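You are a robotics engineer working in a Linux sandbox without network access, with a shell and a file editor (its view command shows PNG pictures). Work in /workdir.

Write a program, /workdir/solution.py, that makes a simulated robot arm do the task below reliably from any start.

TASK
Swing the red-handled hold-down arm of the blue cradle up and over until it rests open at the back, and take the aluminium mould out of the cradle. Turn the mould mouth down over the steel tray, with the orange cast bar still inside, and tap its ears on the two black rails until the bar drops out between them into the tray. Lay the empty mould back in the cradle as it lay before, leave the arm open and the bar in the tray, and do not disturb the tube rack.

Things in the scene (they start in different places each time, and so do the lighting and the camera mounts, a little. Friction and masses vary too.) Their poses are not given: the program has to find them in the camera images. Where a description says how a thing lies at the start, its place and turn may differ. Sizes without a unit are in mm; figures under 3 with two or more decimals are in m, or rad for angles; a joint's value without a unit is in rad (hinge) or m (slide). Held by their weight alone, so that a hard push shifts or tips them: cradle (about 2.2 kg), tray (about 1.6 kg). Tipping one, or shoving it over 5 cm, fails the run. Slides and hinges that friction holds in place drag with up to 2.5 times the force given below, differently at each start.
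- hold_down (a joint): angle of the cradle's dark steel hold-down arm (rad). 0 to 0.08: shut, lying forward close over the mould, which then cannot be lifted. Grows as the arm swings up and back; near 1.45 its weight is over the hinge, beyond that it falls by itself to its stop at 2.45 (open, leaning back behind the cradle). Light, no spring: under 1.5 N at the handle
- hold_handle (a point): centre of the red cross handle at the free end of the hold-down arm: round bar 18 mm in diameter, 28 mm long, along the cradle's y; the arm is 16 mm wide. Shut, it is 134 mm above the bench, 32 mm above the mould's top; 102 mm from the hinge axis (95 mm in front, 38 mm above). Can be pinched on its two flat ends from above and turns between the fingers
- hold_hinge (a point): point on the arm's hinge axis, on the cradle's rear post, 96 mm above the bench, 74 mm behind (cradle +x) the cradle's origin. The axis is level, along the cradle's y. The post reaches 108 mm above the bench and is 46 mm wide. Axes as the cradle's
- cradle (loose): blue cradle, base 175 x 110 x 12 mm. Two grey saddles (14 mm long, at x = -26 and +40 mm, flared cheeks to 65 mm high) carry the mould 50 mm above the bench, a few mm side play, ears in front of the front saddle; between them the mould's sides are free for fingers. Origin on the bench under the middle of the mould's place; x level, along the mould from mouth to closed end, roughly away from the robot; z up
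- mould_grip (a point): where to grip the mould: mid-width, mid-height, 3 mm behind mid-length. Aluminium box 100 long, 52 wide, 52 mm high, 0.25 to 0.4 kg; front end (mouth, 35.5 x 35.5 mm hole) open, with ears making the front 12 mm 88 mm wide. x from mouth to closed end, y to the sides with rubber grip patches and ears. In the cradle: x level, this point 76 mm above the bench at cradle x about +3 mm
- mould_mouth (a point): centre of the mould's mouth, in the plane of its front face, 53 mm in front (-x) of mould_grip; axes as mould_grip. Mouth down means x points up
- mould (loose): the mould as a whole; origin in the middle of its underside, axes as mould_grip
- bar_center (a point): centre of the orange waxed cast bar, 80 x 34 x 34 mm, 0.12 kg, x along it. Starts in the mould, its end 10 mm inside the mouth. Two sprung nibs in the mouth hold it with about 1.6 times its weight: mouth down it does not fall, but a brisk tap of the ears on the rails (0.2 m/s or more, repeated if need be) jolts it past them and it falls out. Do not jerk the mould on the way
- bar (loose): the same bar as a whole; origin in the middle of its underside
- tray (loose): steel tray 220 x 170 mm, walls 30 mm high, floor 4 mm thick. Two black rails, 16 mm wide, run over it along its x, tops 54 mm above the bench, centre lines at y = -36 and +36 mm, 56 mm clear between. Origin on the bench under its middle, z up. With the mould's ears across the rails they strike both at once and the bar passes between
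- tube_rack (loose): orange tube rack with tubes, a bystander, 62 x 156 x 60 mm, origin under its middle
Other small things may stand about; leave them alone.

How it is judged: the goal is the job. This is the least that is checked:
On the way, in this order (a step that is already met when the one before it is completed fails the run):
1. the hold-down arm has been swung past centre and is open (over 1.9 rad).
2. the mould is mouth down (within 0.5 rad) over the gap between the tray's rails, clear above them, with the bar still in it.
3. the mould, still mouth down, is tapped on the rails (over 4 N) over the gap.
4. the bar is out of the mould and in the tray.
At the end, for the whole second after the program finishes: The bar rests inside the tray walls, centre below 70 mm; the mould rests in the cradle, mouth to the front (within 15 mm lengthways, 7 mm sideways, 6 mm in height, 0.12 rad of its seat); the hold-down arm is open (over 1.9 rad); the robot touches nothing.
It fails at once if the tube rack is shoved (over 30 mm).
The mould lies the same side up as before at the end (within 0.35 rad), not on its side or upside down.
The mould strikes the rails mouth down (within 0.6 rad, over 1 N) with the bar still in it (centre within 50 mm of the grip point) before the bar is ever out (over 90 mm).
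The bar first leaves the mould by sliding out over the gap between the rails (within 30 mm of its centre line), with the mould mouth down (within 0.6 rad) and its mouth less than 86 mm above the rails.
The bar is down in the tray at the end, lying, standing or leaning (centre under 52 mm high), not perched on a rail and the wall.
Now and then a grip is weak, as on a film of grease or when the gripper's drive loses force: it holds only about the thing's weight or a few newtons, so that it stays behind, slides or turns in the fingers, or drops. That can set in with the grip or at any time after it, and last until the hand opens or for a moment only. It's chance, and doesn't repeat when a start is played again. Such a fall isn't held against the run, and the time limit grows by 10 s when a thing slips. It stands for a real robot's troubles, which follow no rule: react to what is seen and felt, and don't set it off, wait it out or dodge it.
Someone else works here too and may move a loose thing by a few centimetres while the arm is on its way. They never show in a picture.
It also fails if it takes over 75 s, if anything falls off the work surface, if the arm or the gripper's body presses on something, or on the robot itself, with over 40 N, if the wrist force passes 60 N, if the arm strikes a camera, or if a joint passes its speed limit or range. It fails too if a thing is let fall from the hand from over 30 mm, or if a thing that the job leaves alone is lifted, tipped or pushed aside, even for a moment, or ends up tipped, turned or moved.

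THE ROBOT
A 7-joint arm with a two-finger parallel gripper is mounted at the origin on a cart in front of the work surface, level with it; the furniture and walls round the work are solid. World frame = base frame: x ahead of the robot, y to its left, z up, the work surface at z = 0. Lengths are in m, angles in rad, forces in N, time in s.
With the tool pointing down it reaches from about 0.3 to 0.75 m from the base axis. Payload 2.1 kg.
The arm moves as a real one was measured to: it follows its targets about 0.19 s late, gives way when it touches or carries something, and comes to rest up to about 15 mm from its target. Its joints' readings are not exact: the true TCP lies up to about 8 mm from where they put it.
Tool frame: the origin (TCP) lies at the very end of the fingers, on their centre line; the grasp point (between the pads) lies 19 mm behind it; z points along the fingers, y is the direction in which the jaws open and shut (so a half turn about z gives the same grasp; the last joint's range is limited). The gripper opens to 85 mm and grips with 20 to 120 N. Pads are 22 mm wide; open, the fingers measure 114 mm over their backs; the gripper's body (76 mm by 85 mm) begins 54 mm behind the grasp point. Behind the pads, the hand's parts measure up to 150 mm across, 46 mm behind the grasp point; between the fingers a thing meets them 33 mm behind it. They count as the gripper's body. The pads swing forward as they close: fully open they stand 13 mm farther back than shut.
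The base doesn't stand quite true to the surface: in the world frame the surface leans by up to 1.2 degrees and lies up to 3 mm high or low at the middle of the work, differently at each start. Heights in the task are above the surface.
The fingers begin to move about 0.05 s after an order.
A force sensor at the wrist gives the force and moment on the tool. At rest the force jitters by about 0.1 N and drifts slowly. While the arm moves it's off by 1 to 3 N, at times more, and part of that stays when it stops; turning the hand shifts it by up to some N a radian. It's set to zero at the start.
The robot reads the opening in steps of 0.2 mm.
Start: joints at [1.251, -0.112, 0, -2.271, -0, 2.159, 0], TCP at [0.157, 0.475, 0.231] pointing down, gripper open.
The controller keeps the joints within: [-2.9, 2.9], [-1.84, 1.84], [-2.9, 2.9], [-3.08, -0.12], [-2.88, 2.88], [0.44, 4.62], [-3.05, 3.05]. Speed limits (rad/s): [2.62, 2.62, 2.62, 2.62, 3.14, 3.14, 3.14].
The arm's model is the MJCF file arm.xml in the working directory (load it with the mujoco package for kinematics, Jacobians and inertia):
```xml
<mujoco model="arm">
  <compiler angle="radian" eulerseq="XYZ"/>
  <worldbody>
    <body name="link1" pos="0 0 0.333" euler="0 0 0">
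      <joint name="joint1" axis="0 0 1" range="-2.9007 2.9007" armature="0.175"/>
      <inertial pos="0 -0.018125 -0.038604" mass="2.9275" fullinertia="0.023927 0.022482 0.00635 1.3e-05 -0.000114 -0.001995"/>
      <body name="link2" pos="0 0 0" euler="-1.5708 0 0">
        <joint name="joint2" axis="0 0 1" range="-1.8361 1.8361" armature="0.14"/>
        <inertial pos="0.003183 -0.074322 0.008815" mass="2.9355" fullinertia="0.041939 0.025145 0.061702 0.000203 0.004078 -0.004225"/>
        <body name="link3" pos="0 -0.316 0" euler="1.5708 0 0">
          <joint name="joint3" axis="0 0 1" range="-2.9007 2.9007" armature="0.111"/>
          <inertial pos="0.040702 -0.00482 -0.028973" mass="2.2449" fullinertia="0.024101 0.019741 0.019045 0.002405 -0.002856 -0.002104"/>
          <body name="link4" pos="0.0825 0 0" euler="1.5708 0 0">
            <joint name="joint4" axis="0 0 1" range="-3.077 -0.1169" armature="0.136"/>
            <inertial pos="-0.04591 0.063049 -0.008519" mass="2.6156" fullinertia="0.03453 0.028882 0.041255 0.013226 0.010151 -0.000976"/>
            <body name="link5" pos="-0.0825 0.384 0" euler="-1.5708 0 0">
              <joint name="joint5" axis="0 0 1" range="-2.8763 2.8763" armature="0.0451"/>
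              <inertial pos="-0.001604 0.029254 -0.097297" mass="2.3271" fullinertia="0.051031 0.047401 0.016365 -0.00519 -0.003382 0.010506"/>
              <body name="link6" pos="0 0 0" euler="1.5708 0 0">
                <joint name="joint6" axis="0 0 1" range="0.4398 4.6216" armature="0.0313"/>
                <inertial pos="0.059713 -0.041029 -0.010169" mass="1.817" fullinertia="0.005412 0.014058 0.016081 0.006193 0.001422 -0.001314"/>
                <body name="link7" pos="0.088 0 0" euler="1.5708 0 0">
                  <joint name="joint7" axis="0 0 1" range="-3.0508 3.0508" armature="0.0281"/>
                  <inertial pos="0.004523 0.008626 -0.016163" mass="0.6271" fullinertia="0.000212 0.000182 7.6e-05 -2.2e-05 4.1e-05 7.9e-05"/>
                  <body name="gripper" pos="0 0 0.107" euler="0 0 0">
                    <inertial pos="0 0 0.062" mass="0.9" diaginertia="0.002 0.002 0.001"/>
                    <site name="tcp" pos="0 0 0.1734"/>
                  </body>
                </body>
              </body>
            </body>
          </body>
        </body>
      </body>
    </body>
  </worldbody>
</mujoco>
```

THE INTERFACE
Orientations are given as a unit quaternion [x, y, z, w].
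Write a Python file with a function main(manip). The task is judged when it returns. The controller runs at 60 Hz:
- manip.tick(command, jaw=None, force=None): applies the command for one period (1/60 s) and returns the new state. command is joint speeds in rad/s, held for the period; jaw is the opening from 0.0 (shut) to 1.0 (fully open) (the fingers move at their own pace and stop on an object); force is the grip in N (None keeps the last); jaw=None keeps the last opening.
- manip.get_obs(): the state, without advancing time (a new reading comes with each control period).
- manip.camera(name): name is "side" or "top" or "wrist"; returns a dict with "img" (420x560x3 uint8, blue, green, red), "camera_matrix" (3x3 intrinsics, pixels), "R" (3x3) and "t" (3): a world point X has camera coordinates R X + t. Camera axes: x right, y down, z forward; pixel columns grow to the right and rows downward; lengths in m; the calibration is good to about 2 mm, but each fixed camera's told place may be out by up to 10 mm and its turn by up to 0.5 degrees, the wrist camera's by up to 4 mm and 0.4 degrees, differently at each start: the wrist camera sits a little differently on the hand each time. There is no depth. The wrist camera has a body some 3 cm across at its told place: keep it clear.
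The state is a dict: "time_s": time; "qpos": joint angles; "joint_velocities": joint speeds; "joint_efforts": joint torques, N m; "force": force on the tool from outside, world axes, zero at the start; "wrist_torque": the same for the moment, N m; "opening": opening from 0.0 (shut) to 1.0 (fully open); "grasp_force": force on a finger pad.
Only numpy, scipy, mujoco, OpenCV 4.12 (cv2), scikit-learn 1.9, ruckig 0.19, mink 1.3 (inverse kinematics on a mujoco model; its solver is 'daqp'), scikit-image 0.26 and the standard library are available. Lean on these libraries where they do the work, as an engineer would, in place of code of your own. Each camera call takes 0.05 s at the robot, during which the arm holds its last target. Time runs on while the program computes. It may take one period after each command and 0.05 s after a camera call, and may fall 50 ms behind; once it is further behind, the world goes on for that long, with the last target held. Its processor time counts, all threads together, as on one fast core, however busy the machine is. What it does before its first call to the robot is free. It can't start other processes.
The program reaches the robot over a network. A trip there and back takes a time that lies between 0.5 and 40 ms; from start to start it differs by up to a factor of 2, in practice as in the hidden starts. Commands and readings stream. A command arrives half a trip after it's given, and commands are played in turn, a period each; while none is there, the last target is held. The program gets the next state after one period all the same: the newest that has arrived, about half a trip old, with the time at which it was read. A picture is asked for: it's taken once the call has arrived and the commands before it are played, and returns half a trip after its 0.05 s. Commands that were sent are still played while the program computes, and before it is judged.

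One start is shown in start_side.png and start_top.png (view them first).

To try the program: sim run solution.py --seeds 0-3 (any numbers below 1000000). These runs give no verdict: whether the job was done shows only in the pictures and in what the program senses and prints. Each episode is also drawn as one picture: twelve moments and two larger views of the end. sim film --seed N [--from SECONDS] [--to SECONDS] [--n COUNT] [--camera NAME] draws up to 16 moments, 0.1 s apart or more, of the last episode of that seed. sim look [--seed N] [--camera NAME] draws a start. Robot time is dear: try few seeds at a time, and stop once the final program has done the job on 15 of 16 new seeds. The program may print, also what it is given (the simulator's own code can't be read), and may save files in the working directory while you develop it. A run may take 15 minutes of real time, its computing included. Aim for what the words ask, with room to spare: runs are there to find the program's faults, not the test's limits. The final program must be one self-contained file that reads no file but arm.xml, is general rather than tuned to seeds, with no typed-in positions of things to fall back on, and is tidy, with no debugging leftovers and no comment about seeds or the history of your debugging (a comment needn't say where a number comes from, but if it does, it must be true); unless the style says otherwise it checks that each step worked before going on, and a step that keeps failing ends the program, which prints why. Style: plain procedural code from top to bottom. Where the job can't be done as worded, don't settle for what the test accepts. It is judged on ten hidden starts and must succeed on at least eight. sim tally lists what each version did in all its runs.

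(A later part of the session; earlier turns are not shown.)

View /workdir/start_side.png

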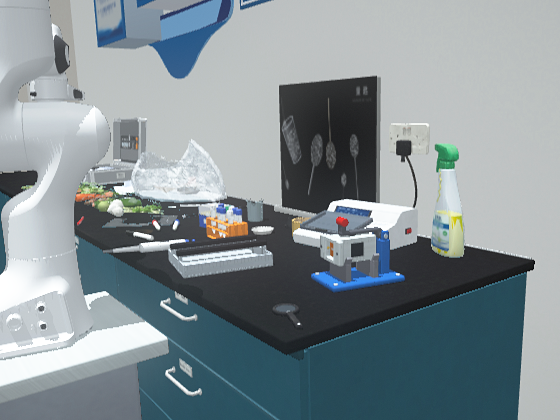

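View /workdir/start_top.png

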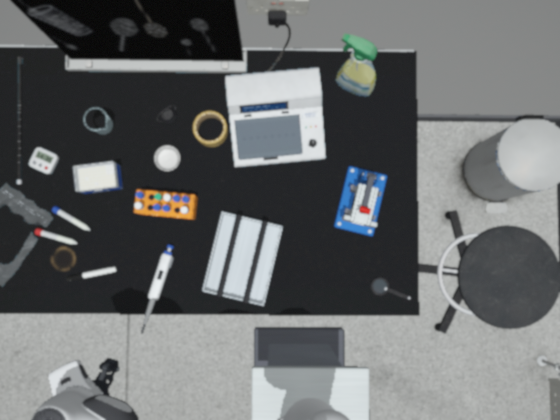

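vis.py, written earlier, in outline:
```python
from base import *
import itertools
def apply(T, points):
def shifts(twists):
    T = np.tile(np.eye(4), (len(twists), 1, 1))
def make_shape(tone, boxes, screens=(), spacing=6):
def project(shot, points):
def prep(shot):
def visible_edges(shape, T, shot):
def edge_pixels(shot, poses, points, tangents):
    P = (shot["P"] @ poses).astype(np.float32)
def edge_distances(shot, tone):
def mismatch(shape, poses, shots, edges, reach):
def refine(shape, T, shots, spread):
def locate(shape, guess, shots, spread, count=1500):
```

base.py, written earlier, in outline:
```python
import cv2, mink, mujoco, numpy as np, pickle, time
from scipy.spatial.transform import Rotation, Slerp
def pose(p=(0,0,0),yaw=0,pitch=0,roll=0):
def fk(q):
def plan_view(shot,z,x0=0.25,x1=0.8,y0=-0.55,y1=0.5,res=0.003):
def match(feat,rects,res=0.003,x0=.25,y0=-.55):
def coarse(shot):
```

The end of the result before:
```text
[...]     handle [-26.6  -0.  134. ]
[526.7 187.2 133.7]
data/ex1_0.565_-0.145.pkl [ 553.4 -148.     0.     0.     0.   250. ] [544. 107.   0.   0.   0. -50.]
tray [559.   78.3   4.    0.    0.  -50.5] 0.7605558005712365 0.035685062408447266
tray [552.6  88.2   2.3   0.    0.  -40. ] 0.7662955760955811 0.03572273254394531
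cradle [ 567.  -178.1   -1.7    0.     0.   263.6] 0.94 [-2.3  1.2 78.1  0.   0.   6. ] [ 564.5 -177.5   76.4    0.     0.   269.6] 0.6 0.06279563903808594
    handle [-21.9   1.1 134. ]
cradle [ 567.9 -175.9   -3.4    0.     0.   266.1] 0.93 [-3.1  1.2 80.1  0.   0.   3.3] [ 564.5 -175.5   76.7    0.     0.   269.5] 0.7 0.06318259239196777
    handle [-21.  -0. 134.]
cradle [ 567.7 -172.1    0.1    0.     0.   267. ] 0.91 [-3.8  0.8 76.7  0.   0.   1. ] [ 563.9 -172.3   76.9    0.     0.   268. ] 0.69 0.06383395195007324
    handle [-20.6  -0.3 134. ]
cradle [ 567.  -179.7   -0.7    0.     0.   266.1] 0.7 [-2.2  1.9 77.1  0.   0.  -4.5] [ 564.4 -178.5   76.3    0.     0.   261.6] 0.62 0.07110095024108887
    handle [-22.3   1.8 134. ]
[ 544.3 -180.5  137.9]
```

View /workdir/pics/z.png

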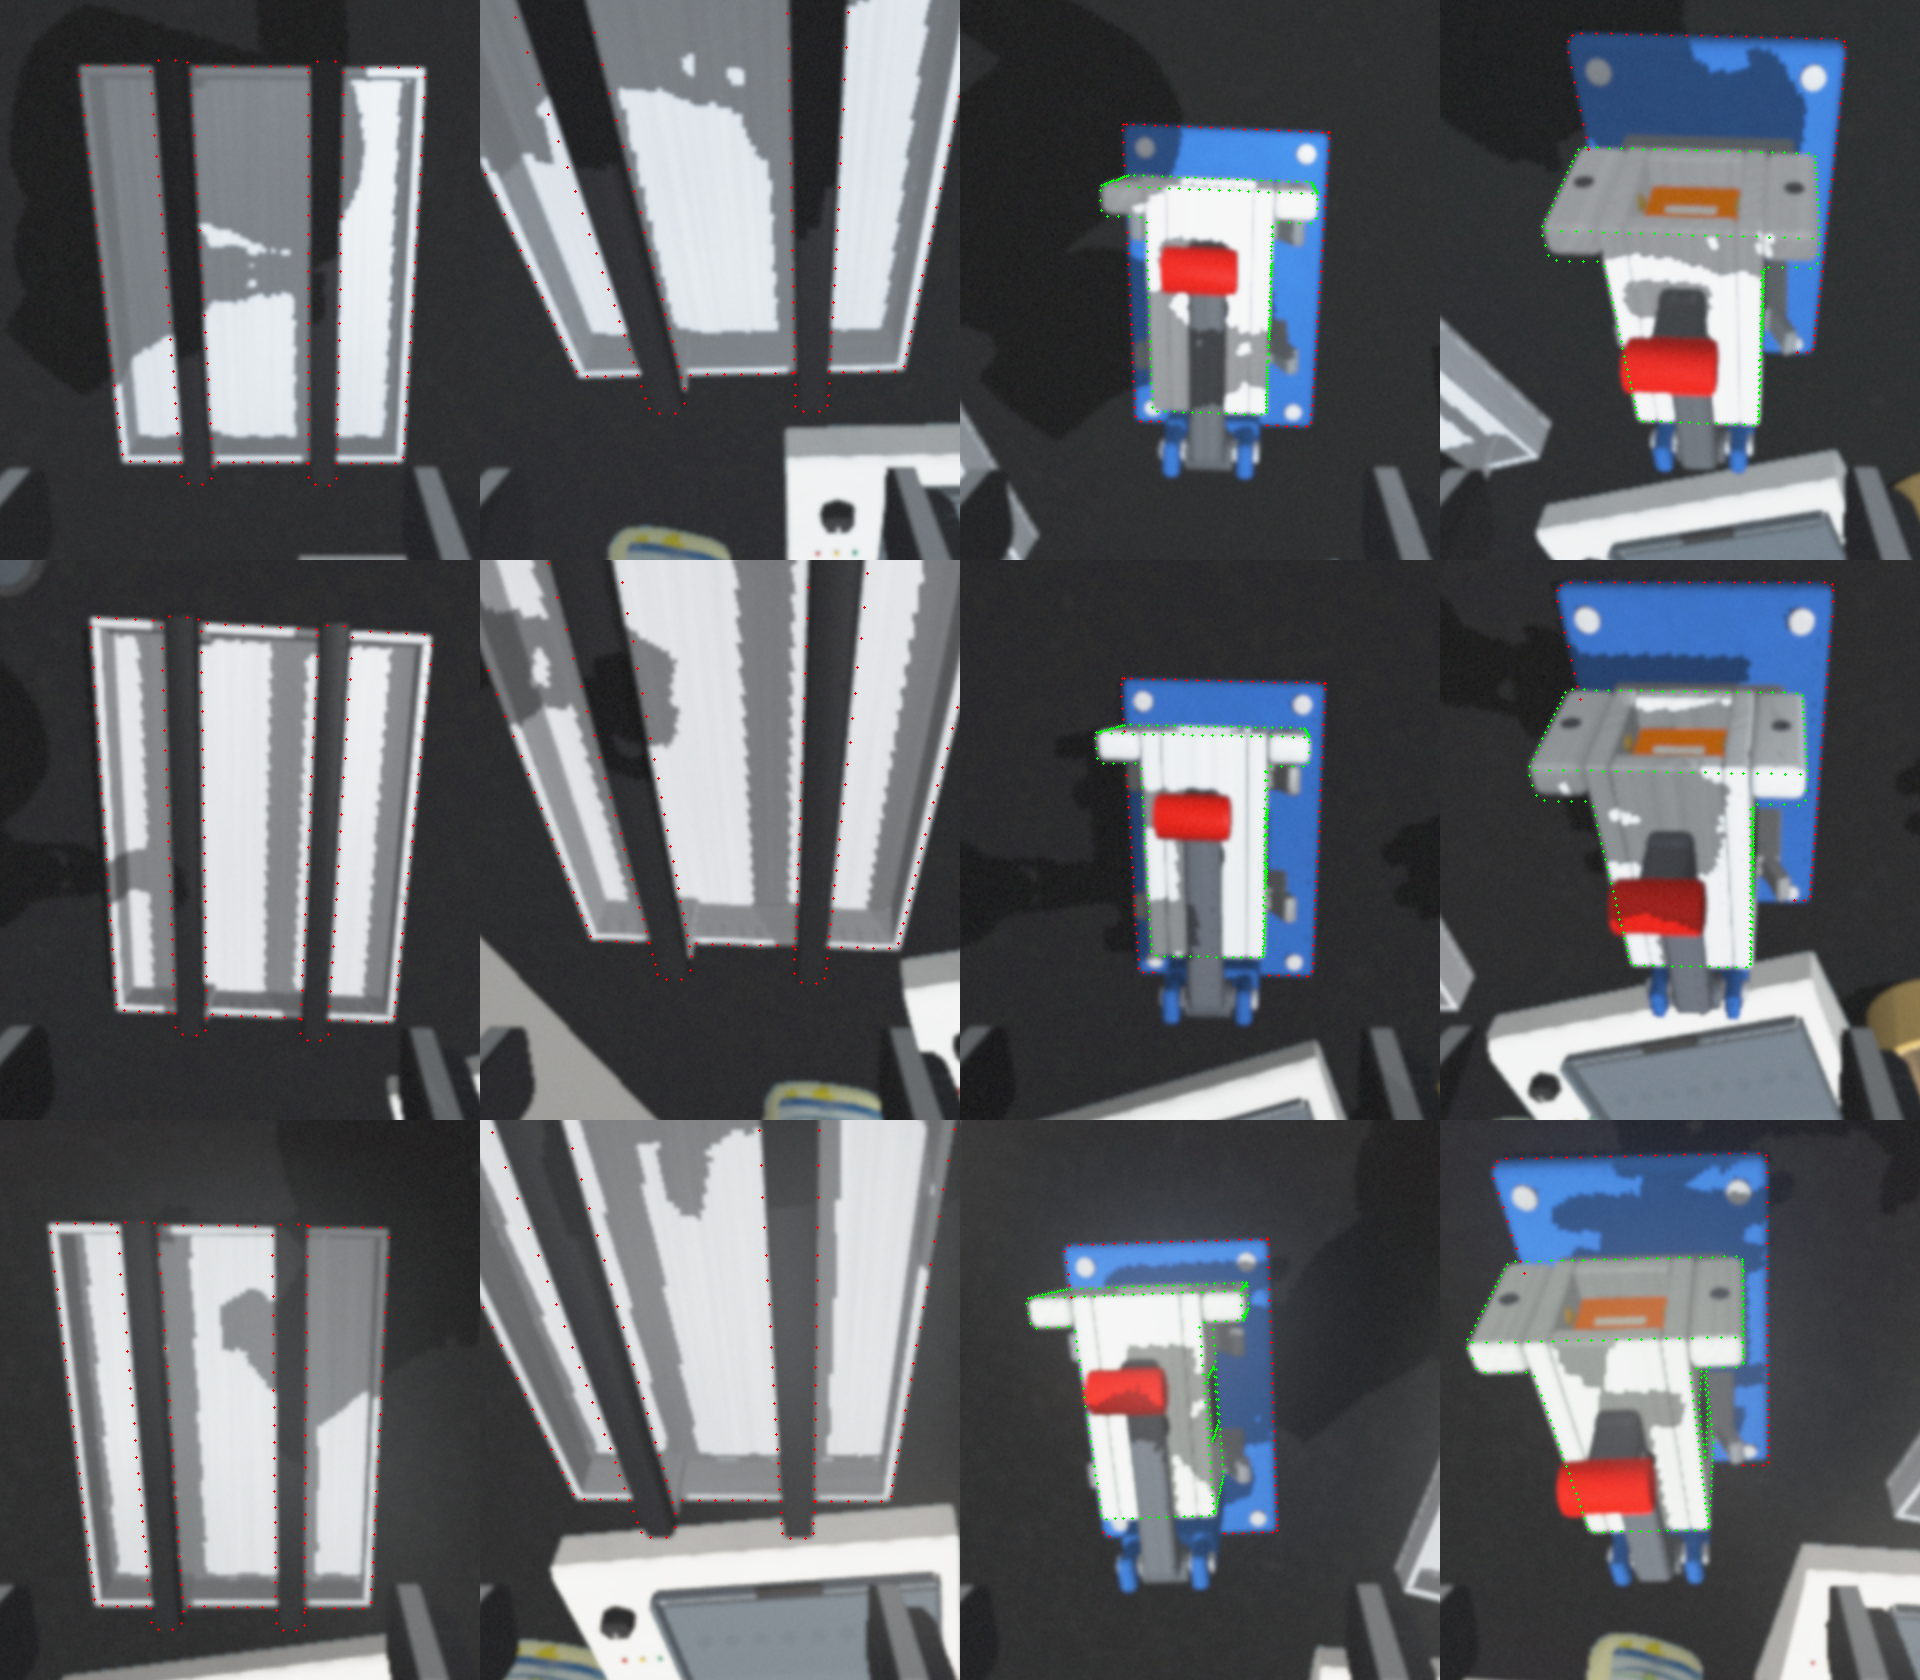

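```bash
cd /workdir; cat > t2.py <<'E'
from vis import *
import glob
from scipy.optimize import least_squares
np.set_printoptions(precision=1,suppress=True,linewidth=170)
def s(T):return np.r_[T[:3,3],Rotation.from_matrix(T[:3,:3]).as_euler('ZYX')]*1000
for f in sorted(glob.glob('data/ex1*')):
    d=pickle.load(open(f,'rb'));c,t=d['c'],d['t'];C=pose((c[1],c[2],0),c[3])@pose((-.012,0,0));Y=pose((t[1],t[2],0),t[3])
    print(f);top=prep(d['top']);side=prep(d['shots'][-1][1])
    for sh in top,side:
      for S,G in((CRADLE,C),(TRAY,Y)):
        T,q=locate(S,G,[sh],(.03,.03,0,0,0,.1));print(' fixed',s(T),round(q,2))
    obs=[]
    for i,(n,sh,o) in enumerate(d['shots'][:6]):
        prep(sh);S,G=(TRAY,Y) if i<2 else (CRADLE,C)
        T,q=locate(S,G,[sh],(.05,.05,.012,0,0,.25));T,q=refine(S,T,[sh],np.array((.05,.05,.05,.2,.2,.25)));print(i,s(T),round(q,2),np.round(o['qpos'],2).tolist())
        E=np.eye(4);E[:3,:3]=sh['R'];E[:3,3]=sh['t'];obs.append((o['qpos'],inv(E@fk(o['qpos'])),E@T,T))
    def res(x):
        r=[x[:7]/.02,x[7:10]/.003,x[10:13]/.005]
        for i,(q,H,Tc,T) in enumerate(obs):
            if i==1 and '0.562' in f:continue
            W=(obs[0][3]@shifts(x[13:19])[0] if i<2 else obs[2][3]@shifts(x[19:25])[0])
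            e=s(inv(W)@fk(q+x[:7])@H@shifts(x[7:13])[0]@Tc);r.append(e/[.5,.5,1.5,3,12,12])
        return np.concatenate(r)
    R=least_squares(res,np.zeros(25));print('fit',R.x[:13]*1000,R.cost)
E
OMP_NUM_THREADS=1 python3 t2.py
```

```text
data/ex1_0.499_0.194.pkl
 fixed [ 489.8  195.5    0.  -297.     0.     0. ] 0.83
 fixed [536.4 -80.2   0.  108.4   0.    0. ] 0.81
 fixed [ 481.8  187.     0.  -315.7    0.     0. ] 0.8
 fixed [520.1 -97.3   0.   91.9   0.    0. ] 0.72
0 [538.5 -91.    4.  108.6  -8.7 -14.9] 0.82 [-0.13, 0.03, -0.01, -2.15, -0.0, 2.18, -0.26]
1 [537.1 -84.2   4.9 111.9  -6.2  -1.5] 0.72 [-0.05, -0.02, -0.0, -2.57, 1.09, 3.04, -1.21]
2 [ 494.5  184.6    4.1 -296.2  -14.    -9.3] 0.96 [0.35, -0.0, 0.02, -2.18, -0.02, 2.2, 0.63]
3 [ 494.5  186.4    4.1 -294.1   -8.4   -3.5] 0.93 [0.39, 0.02, 0.01, -2.28, -0.01, 2.29, 0.67]
4 [ 493.4  192.8    4.7 -287.1   -0.4   25.7] 0.97 [0.47, -0.15, 0.03, -2.57, -0.79, 2.63, 1.43]
5 [ 493.3  181.5    1.8 -294.2   -4.6  -18.2] 0.95 [0.27, 0.32, -0.0, -1.83, 0.17, 1.86, 0.47]
fit [  0.    1.1  -0.9  -5.4  20.5  -6.6 -24.8  -0.3   0.1  -0.2   0.3   3.7  -0.3] 4.437487114208238
data/ex1_0.562_0.191.pkl
 fixed [ 551.3  193.4    0.  -245.7    0.     0. ] 0.87
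 fixed [ 550.1  -83.     0.  -224.8    0.     0. ] 0.79
 fixed [ 562.7  221.1    0.  -253.1    0.     0. ] 0.93
 fixed [ 565.7  -85.1    0.  -217.7    0.     0. ] 0.82
0 [ 549.2  -95.8   -1.4 -232.7  -11.5   -0.6] 0.82 [-0.14, 0.06, -0.01, -2.1, -0.0, 2.18, 0.03]
1 [ 565.   -93.1   -0.9 -218.6  -10.7   26. ] 0.74 [-0.24, 0.02, -0.01, -2.61, -0.6, 3.17, 0.55]
2 [ 553.4  180.8   -1.7 -255.3  -25.5   -3.2] 0.93 [0.31, 0.16, 0.02, -1.97, -0.02, 2.15, 0.57]
3 [ 553.5  181.7   -1.6 -254.7  -31.7  -33.4] 0.91 [0.34, 0.17, 0.02, -2.08, -0.02, 2.24, 0.6]
4 [ 553.4  188.8   -0.4 -242.3  -11.    18.5] 0.96 [0.4, -0.01, 0.01, -2.43, -0.77, 2.69, 1.32]
5 [ 551.2  177.9   -2.4 -257.9  -11.1   14.1] 0.83 [0.24, 0.51, 0.0, -1.53, 0.14, 1.74, 0.46]
fit [  0.   -6.8  -8.3  -5.7  24.5  -6.  -23.4   0.    1.3  -2.4  -3.   -0.9  -1.9] 10.376576148458392
data/ex1_0.565_-0.145.pkl
 fixed [ 555.2 -148.8    0.   270.4    0.     0. ] 0.95
 fixed [544.5 105.9   0.  -47.3   0.    0. ] 0.84
 fixed [ 561.6 -175.1    0.   263.6    0.     0. ] 0.75
 fixed [545.9  65.5   0.  -91.7   0.    0. ] 0.66
0 [559.1  77.5   2.9 -50.9  -3.1 -28.1] 0.85 [0.2, 0.05, -0.01, -2.11, 0.0, 2.17, 0.23]
1 [553.7  88.    1.8 -40.4   3.8  -6.8] 0.78 [0.1, 0.01, -0.0, -2.54, -1.06, 3.03, 1.18]
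2 [ 566.8 -178.    -0.3  261.8   17.6  -10.8] 0.94 [-0.24, 0.13, -0.01, -2.01, 0.01, 2.16, -0.49]
3 [ 567.5 -175.9   -0.7  264.6   31.3   -4.1] 0.97 [-0.27, 0.14, -0.01, -2.12, 0.01, 2.25, -0.52]
4 [ 567.8 -172.2   -1.1  265.    15.8  -18.9] 0.95 [-0.31, -0.05, -0.01, -2.49, 0.76, 2.75, -1.23]
5 [ 567.1 -179.7   -2.9  266.5  -34.7    6.5] 0.69 [-0.18, 0.49, 0.01, -1.56, -0.13, 1.74, -0.4]
fit [  0.   -3.3   6.2 -14.1  30.7  -7.2   1.5   0.5   0.6  -1.8  -0.3   1.7   0.6] 15.940283618824035
```

```bash
cd /workdir; cat > t3.py <<'E'
from base import *
import glob
np.set_printoptions(precision=2,suppress=True,linewidth=170)
D=mujoco.MjData(MODEL)
for f in sorted(glob.glob('data/ex1*'))[1:]:
  d=pickle.load(open(f,'rb'));L=d['log']
  for lag in (0,1,2,3,4,5,6,7,8):
    A=[];b=[]
    for i in range(10,len(L)-120):
        o=L[i][1];D.qpos[:]=o['qpos'];v=o['joint_velocities'];D.qvel[:]=v;mujoco.mj_forward(MODEL,D);J=np.zeros((6,7));mujoco.mj_jacBody(MODEL,D,J[:3],J[3:],8)
        e=L[i-lag][0]-o['qpos'];acc=(L[i+2][1]['joint_velocities']-L[i-2][1]['joint_velocities'])*15;M=np.zeros(7);mujoco.mj_mulM(MODEL,D,M,acc)
        A.append(np.c_[np.diag(e),-np.diag(v),J[:3].T@J[:3]@e,J[3:].T@J[3:]@e,-J[:3].T@J[:3]@v,-J[3:].T@J[3:]@v,np.eye(7)]);b.append(o['joint_efforts']-D.qfrc_bias)
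    A=np.vstack(A);b=np.concatenate(b);x=np.linalg.lstsq(A,b,rcond=None)[0];print(lag,x[:18],np.std(A@x-b))
E
python3 t3.py
```

```text
0 [ 27.61  21.19  42.21  14.68  14.96  16.23   5.03   5.52   4.77  -0.77   3.65   1.94   1.92   0.73 222.91   7.23  31.89   1.52] 0.30192604807846146
1 [ 32.4   22.82  43.41  17.73  19.15  18.66   6.07   6.     5.37  -0.45   4.25   2.5    2.1    0.89 261.15   9.83  34.25   1.81] 0.25334182193554916
2 [ 37.26  24.51  44.72  20.89  24.49  21.07   7.27   6.33   6.03  -0.45   4.79   3.12   2.19   1.04 309.26  12.52  36.85   2.03] 0.2013282406394454
3 [ 41.25  26.13  46.    23.63  30.3   23.13   8.4    6.35   6.71  -1.     5.16   3.65   2.14   1.15 368.48  15.05  39.43   2.13] 0.1640611048017267
4 [ 43.16  27.53  46.98  25.06  34.51  24.5    8.93   5.92   7.35  -2.52   5.2    3.76   1.92   1.12 437.1   17.26  41.35   2.11] 0.1804344072467249
5 [ 42.06  28.49  47.21  24.13  34.71  25.     8.18   5.02   7.88  -5.49   4.76   3.23   1.56   0.9  508.23  19.07  41.62   1.96] 0.25531271398222194
6 [ 37.9   28.71  46.15  20.18  31.11  24.82   6.25   3.77   8.12 -10.2    3.8    2.28   1.12   0.57 569.17  20.23  39.21   1.7 ] 0.353561842766524
7 [ 31.67  27.77  43.53  13.65  26.39  24.44   4.18   2.4    7.9  -16.37   2.5    1.35   0.69   0.27 605.13  20.28  33.64   1.32] 0.4512227571827357
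8 [ 25.13  25.06  39.59   6.27  22.63  24.13   2.74   1.17   7.09 -23.     1.21   0.63   0.3    0.07 607.61  19.25  25.55   0.89] 0.5365160975186238
0 [ 31.47  19.64  46.9   14.45  10.03  16.8    2.11   6.18   4.41  -4.05   3.55   1.21   2.12   0.33 239.71   5.6   34.     0.95] 0.3061630976038423
1 [ 36.79  21.56  47.5   16.67  13.13  20.16   2.09   6.63   5.13  -3.32   4.03   1.61   2.43   0.32 282.38   6.85  36.6    1.06] 0.272281782846931
2 [ 41.81  23.65  47.89  18.83  17.66  23.55   1.85   6.84   5.92  -2.98   4.45   2.15   2.63   0.28 334.68   8.23  39.21   1.16] 0.24269711694858434
3 [ 45.41  25.87  47.99  20.4   23.83  26.41   1.2    6.66   6.79  -3.34   4.69   2.79   2.63   0.17 396.83   9.73  41.44   1.22] 0.23068315427431912
4 [ 46.39  28.18  47.76  20.56  30.11  28.22   0.03   5.98   7.68  -4.85   4.61   3.24   2.39   0.   465.8   11.24  42.58   1.22] 0.25444084979684334
5 [ 43.96  30.58  47.25  18.41  32.29  28.89  -1.45   4.83   8.51  -7.98   4.08   3.     1.97  -0.18 532.44  12.48  41.55   1.14] 0.3186030341552093
6 [ 38.1   33.12  46.73  13.67  28.56  28.9   -2.49   3.39   9.1  -12.86   3.12   2.09   1.48  -0.28 579.65  12.74  37.24   0.92] 0.4048225376311058
7 [ 29.97  35.49  46.66   7.14  22.69  28.85  -2.53   1.93   9.21 -18.76   1.91   1.13   1.02  -0.27 589.78  11.51  29.47   0.58] 0.49115796393393024
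8 [ 21.64  36.79  47.29   0.44  17.84  28.96  -1.75   0.76   8.64 -24.43   0.77   0.46   0.59  -0.21 559.11   9.07  19.68   0.22] 0.5650006931383564
```

```bash
cd /workdir; cat > t4.py <<'E'
from base import *
import glob
np.set_printoptions(precision=2,suppress=True,linewidth=170)
M=mujoco.MjModel.from_xml_path('arm.xml');D=mujoco.MjData(M);M.opt.timestep=1/1200
def KD():
    J=np.zeros((6,7));mujoco.mj_jacBody(M,D,J[:3],J[3:],8)
    return np.diag([40,30,50,25,35,25,10.])+J.T@np.diag([400]*3+[15]*3)@J,np.diag([4,6,5,5,3,2,1.])+J.T@np.diag([37]*3+[2]*3)@J
for f in sorted(glob.glob('data/ex1*')):
    d=pickle.load(open(f,'rb'));L=d['log'];ts=np.array([o['time_s'] for q,o in L]);r=[]
    for n,s,o in d['shots'][:6]:
        D.qpos[:]=o['qpos'];mujoco.mj_forward(M,D);r.append(KD()[0]@(L[np.searchsorted(ts,o['time_s'])-1][0]-o['qpos']))
    print(np.max(r,0),np.min(r,0))
M.dof_frictionloss[:]=[.8,.7,.5,.9,.6,.5,.3]
def run(refs,lead,kp,ki,delay,dl=4,fr=0):
    D.qpos[:]=refs[0];D.qvel[:]=0;buf=[refs[0]]*delay;trim=0;E=[];
    for i,r in enumerate(refs):
        e=refs[max(0,i-dl)]-D.qpos;trim=trim+ki*e*DT;v=(r-refs[max(0,i-1)])/DT
        buf.append(r+lead*v+kp*e+trim);c=buf.pop(0)
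        for _ in range(20):
            mujoco.mj_step1(M,D);K,B=KD();D.qfrc_applied[:]=K@(c-D.qpos)-B@D.qvel+D.qfrc_bias;mujoco.mj_step2(M,D)
        A=fk(refs[max(0,i+1-dl)]);B=fk(D.qpos);E.append(np.r_[np.linalg.norm(A[:3,3]-B[:3,3]),Rotation.from_matrix(A[:3,:3].T@B[:3,:3]).magnitude()]*1000)
    return np.array(E)
refs=[q for q,o in L][:740];ends=np.cumsum([120,120,138,90,102,132])
for delay in(2,5):
  for p in((0,0,0),(.15,0,3),(.17,1,5),(.17,1,8),(.17,1.5,8),(.17,.6,6),(.13,1,6)):
    E=run(refs,*p,delay);print(delay,p,E[170:].max(0),E[ends+6].mean(0),E[ends+18].mean(0),E[ends+36].mean(0))
E
python3 t4.py
```

```text
[0.79 0.28 0.36 0.51 1.1  0.88 1.04] [-0.67 -1.5  -0.91 -0.75 -0.56 -0.83 -0.32]
[0.94 0.48 0.56 0.52 1.05 0.87 0.38] [-0.7  -1.37 -0.5  -0.94 -0.79 -0.88 -0.32]
[0.36 0.44 0.44 0.48 0.98 0.84 0.38] [-0.68 -1.35 -0.86 -1.04 -0.8  -0.89 -0.34]
2 (0, 0, 0) [30.6  99.44] [ 3.85 19.21] [ 2.9  16.12] [ 2.52 13.67]
2 (0.15, 0, 3) [40.26 82.17] [13.54 25.06] [ 8.12 14.17] [3.88 8.26]
2 (0.17, 1, 5) [24.97 42.02] [ 6.75 13.98] [2.7  7.27] [1.58 3.19]
2 (0.17, 1, 8) [22.61 38.14] [6.05 8.63] [2.32 3.82] [0.89 2.12]
2 (0.17, 1.5, 8) [20.93 33.27] [4.65 8.33] [1.56 4.31] [0.87 1.81]
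2 (0.17, 0.6, 6) [28.3  54.84] [ 7.07 14.43] [3.4  5.28] [1.71 3.55]
2 (0.13, 1, 6) [18.72 27.47] [5.07 7.25] [2.23 3.34] [0.96 1.89]
5 (0, 0, 0) [ 45.62 148.69] [ 4.2  20.89] [ 3.08 16.6 ] [ 2.56 14.04]
5 (0.15, 0, 3) [42.89 58.62] [19.06 17.01] [12.48 14.67] [ 7.59 10.14]
5 (0.17, 1, 5) [36.63 40.18] [13.33 14.91] [12.2  15.98] [10.34 12.24]
5 (0.17, 1, 8) [1412.12 3133.21] [ 572.25 1130.06] [ 646.02 1276.25] [ 466.76 1129.46]
5 (0.17, 1.5, 8) [1536.82 3135.68] [ 863.94 1945.4 ] [ 733.72 1487.63] [ 703.3  1680.91]
5 (0.17, 0.6, 6) [45.94 64.53] [19.89 22.77] [14.43 16.63] [12.24 12.68]
5 (0.13, 1, 6) [231.03 240.45] [45.   45.73] [48.77 53.83] [54.99 54.35]
```

```bash
cd /workdir; python3 - <<'E'
s=open('t4.py').read()
s=s[:s.index('M.dof_fr')]+'''
M.dof_frictionloss[:]=[.75,1.,.6,.8,.9,.85,.35];M.dof_solimp[:,:2]=.999
M2=mujoco.MjData(M)
def run(refs,m,fr,ki,dl,delay):
    D.qpos[:]=refs[0];D.qvel[:]=0;buf=[refs[0]]*delay;trim=0;E=[];z=0;ff=0;mx=0
    for i,r in enumerate(refs):
        e=refs[max(0,i-dl)]-D.qpos;trim=trim+ki*e*DT;v=(r-refs[max(0,i-1)])/DT;a=(r-2*refs[max(0,i-1)]+refs[max(0,i-2)])/DT**2
        M2.qpos[:]=r;mujoco.mj_forward(M,M2);J=np.zeros((6,7));mujoco.mj_jacBody(M,M2,J[:3],J[3:],8);Ma=np.zeros(7);mujoco.mj_mulM(M,M2,Ma,a)
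        K,B=np.diag([40,30,50,25,35,25,10.])+J.T@np.diag([400]*3+[15]*3)@J,np.diag([4,6,5,5,3,2,1.])+J.T@np.diag([37]*3+[2]*3)@J
        z=np.clip(z+v*DT/.002,-1,1)
        ff=ff+.5*(np.linalg.solve(K,B@v+m*Ma+fr*z*np.array([.7,.85,.55,.7,.85,.8,.3]))-ff)
        buf.append(r+ff+trim);mx=max(mx,abs(buf[-1]-buf[-2]).max()*60);c=buf.pop(0)
        for _ in range(20):
            mujoco.mj_step1(M,D);K,B=KD();D.qfrc_applied[:]=K@(c-D.qpos)-B@D.qvel+D.qfrc_bias;mujoco.mj_step2(M,D)
        A=fk(refs[max(0,i+1-dl)]);B=fk(D.qpos);E.append(np.r_[np.linalg.norm(A[:3,3]-B[:3,3]),Rotation.from_matrix(A[:3,:3].T@B[:3,:3]).magnitude()]*1000)
    return np.array(E),mx
refs=[q for q,o in L][:740];ends=np.cumsum([120,120,138,90,102,132])
for delay in(2,5):
  for p in((0,1,2.5,5),(1,1,2.5,5),(1,0,2.5,5),(1,1,1.5,5),(1,1,0,5)):
    E,mx=run(refs,*p,delay);print(delay,p,E[170:].max(0),E[ends+6].mean(0),E[ends+18].mean(0),E[ends+36].mean(0),mx)
'''
open('t4.py','w').write(s)
E
python3 t4.py
```

```text
[0.79 0.28 0.36 0.51 1.1  0.88 1.04] [-0.67 -1.5  -0.91 -0.75 -0.56 -0.83 -0.32]
[0.94 0.48 0.56 0.52 1.05 0.87 0.38] [-0.7  -1.37 -0.5  -0.94 -0.79 -0.88 -0.32]
[0.36 0.44 0.44 0.48 0.98 0.84 0.38] [-0.68 -1.35 -0.86 -1.04 -0.8  -0.89 -0.34]
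2 (0, 1, 2.5, 5) [24.06 39.36] [11.09 17.72] [ 7.99 13.61] [3.15 7.49] 3.56605282757286
2 (1, 1, 2.5, 5) [16.21 39.22] [ 6.34 16.57] [4.15 9.67] [1.53 3.68] 3.406931865096998
2 (1, 0, 2.5, 5) [16.19 40.1 ] [ 4.72 17.12] [2.78 9.66] [1.   3.49] 3.5485689106370555
2 (1, 1, 1.5, 5) [14.58 42.16] [ 6.32 19.93] [ 4.94 15.08] [3.43 9.7 ] 3.453982038616542
2 (1, 1, 0, 5) [14.01 42.67] [0.72 2.34] [0.62 2.28] [0.59 2.22] 3.5655571862134217
5 (0, 1, 2.5, 5) [36.24 53.63] [12.36 12.81] [ 8.98 17.71] [ 6.39 15.18] 3.7429908058220054
5 (1, 1, 2.5, 5) [22.04 34.96] [4.22 8.54] [4.26 8.77] [3.39 9.2 ] 3.547989594944795
5 (1, 0, 2.5, 5) [17.03 39.06] [6.01 9.97] [3.64 7.06] [2.26 7.19] 3.6955534208573235
5 (1, 1, 1.5, 5) [14.27 25.27] [1.86 8.64] [1.68 8.65] [1.63 8.44] 3.5909632095075414
5 (1, 1, 0, 5) [ 7.08 14.75] [0.75 2.33] [0.63 2.3 ] [0.59 2.23] 3.5655571862134217
```

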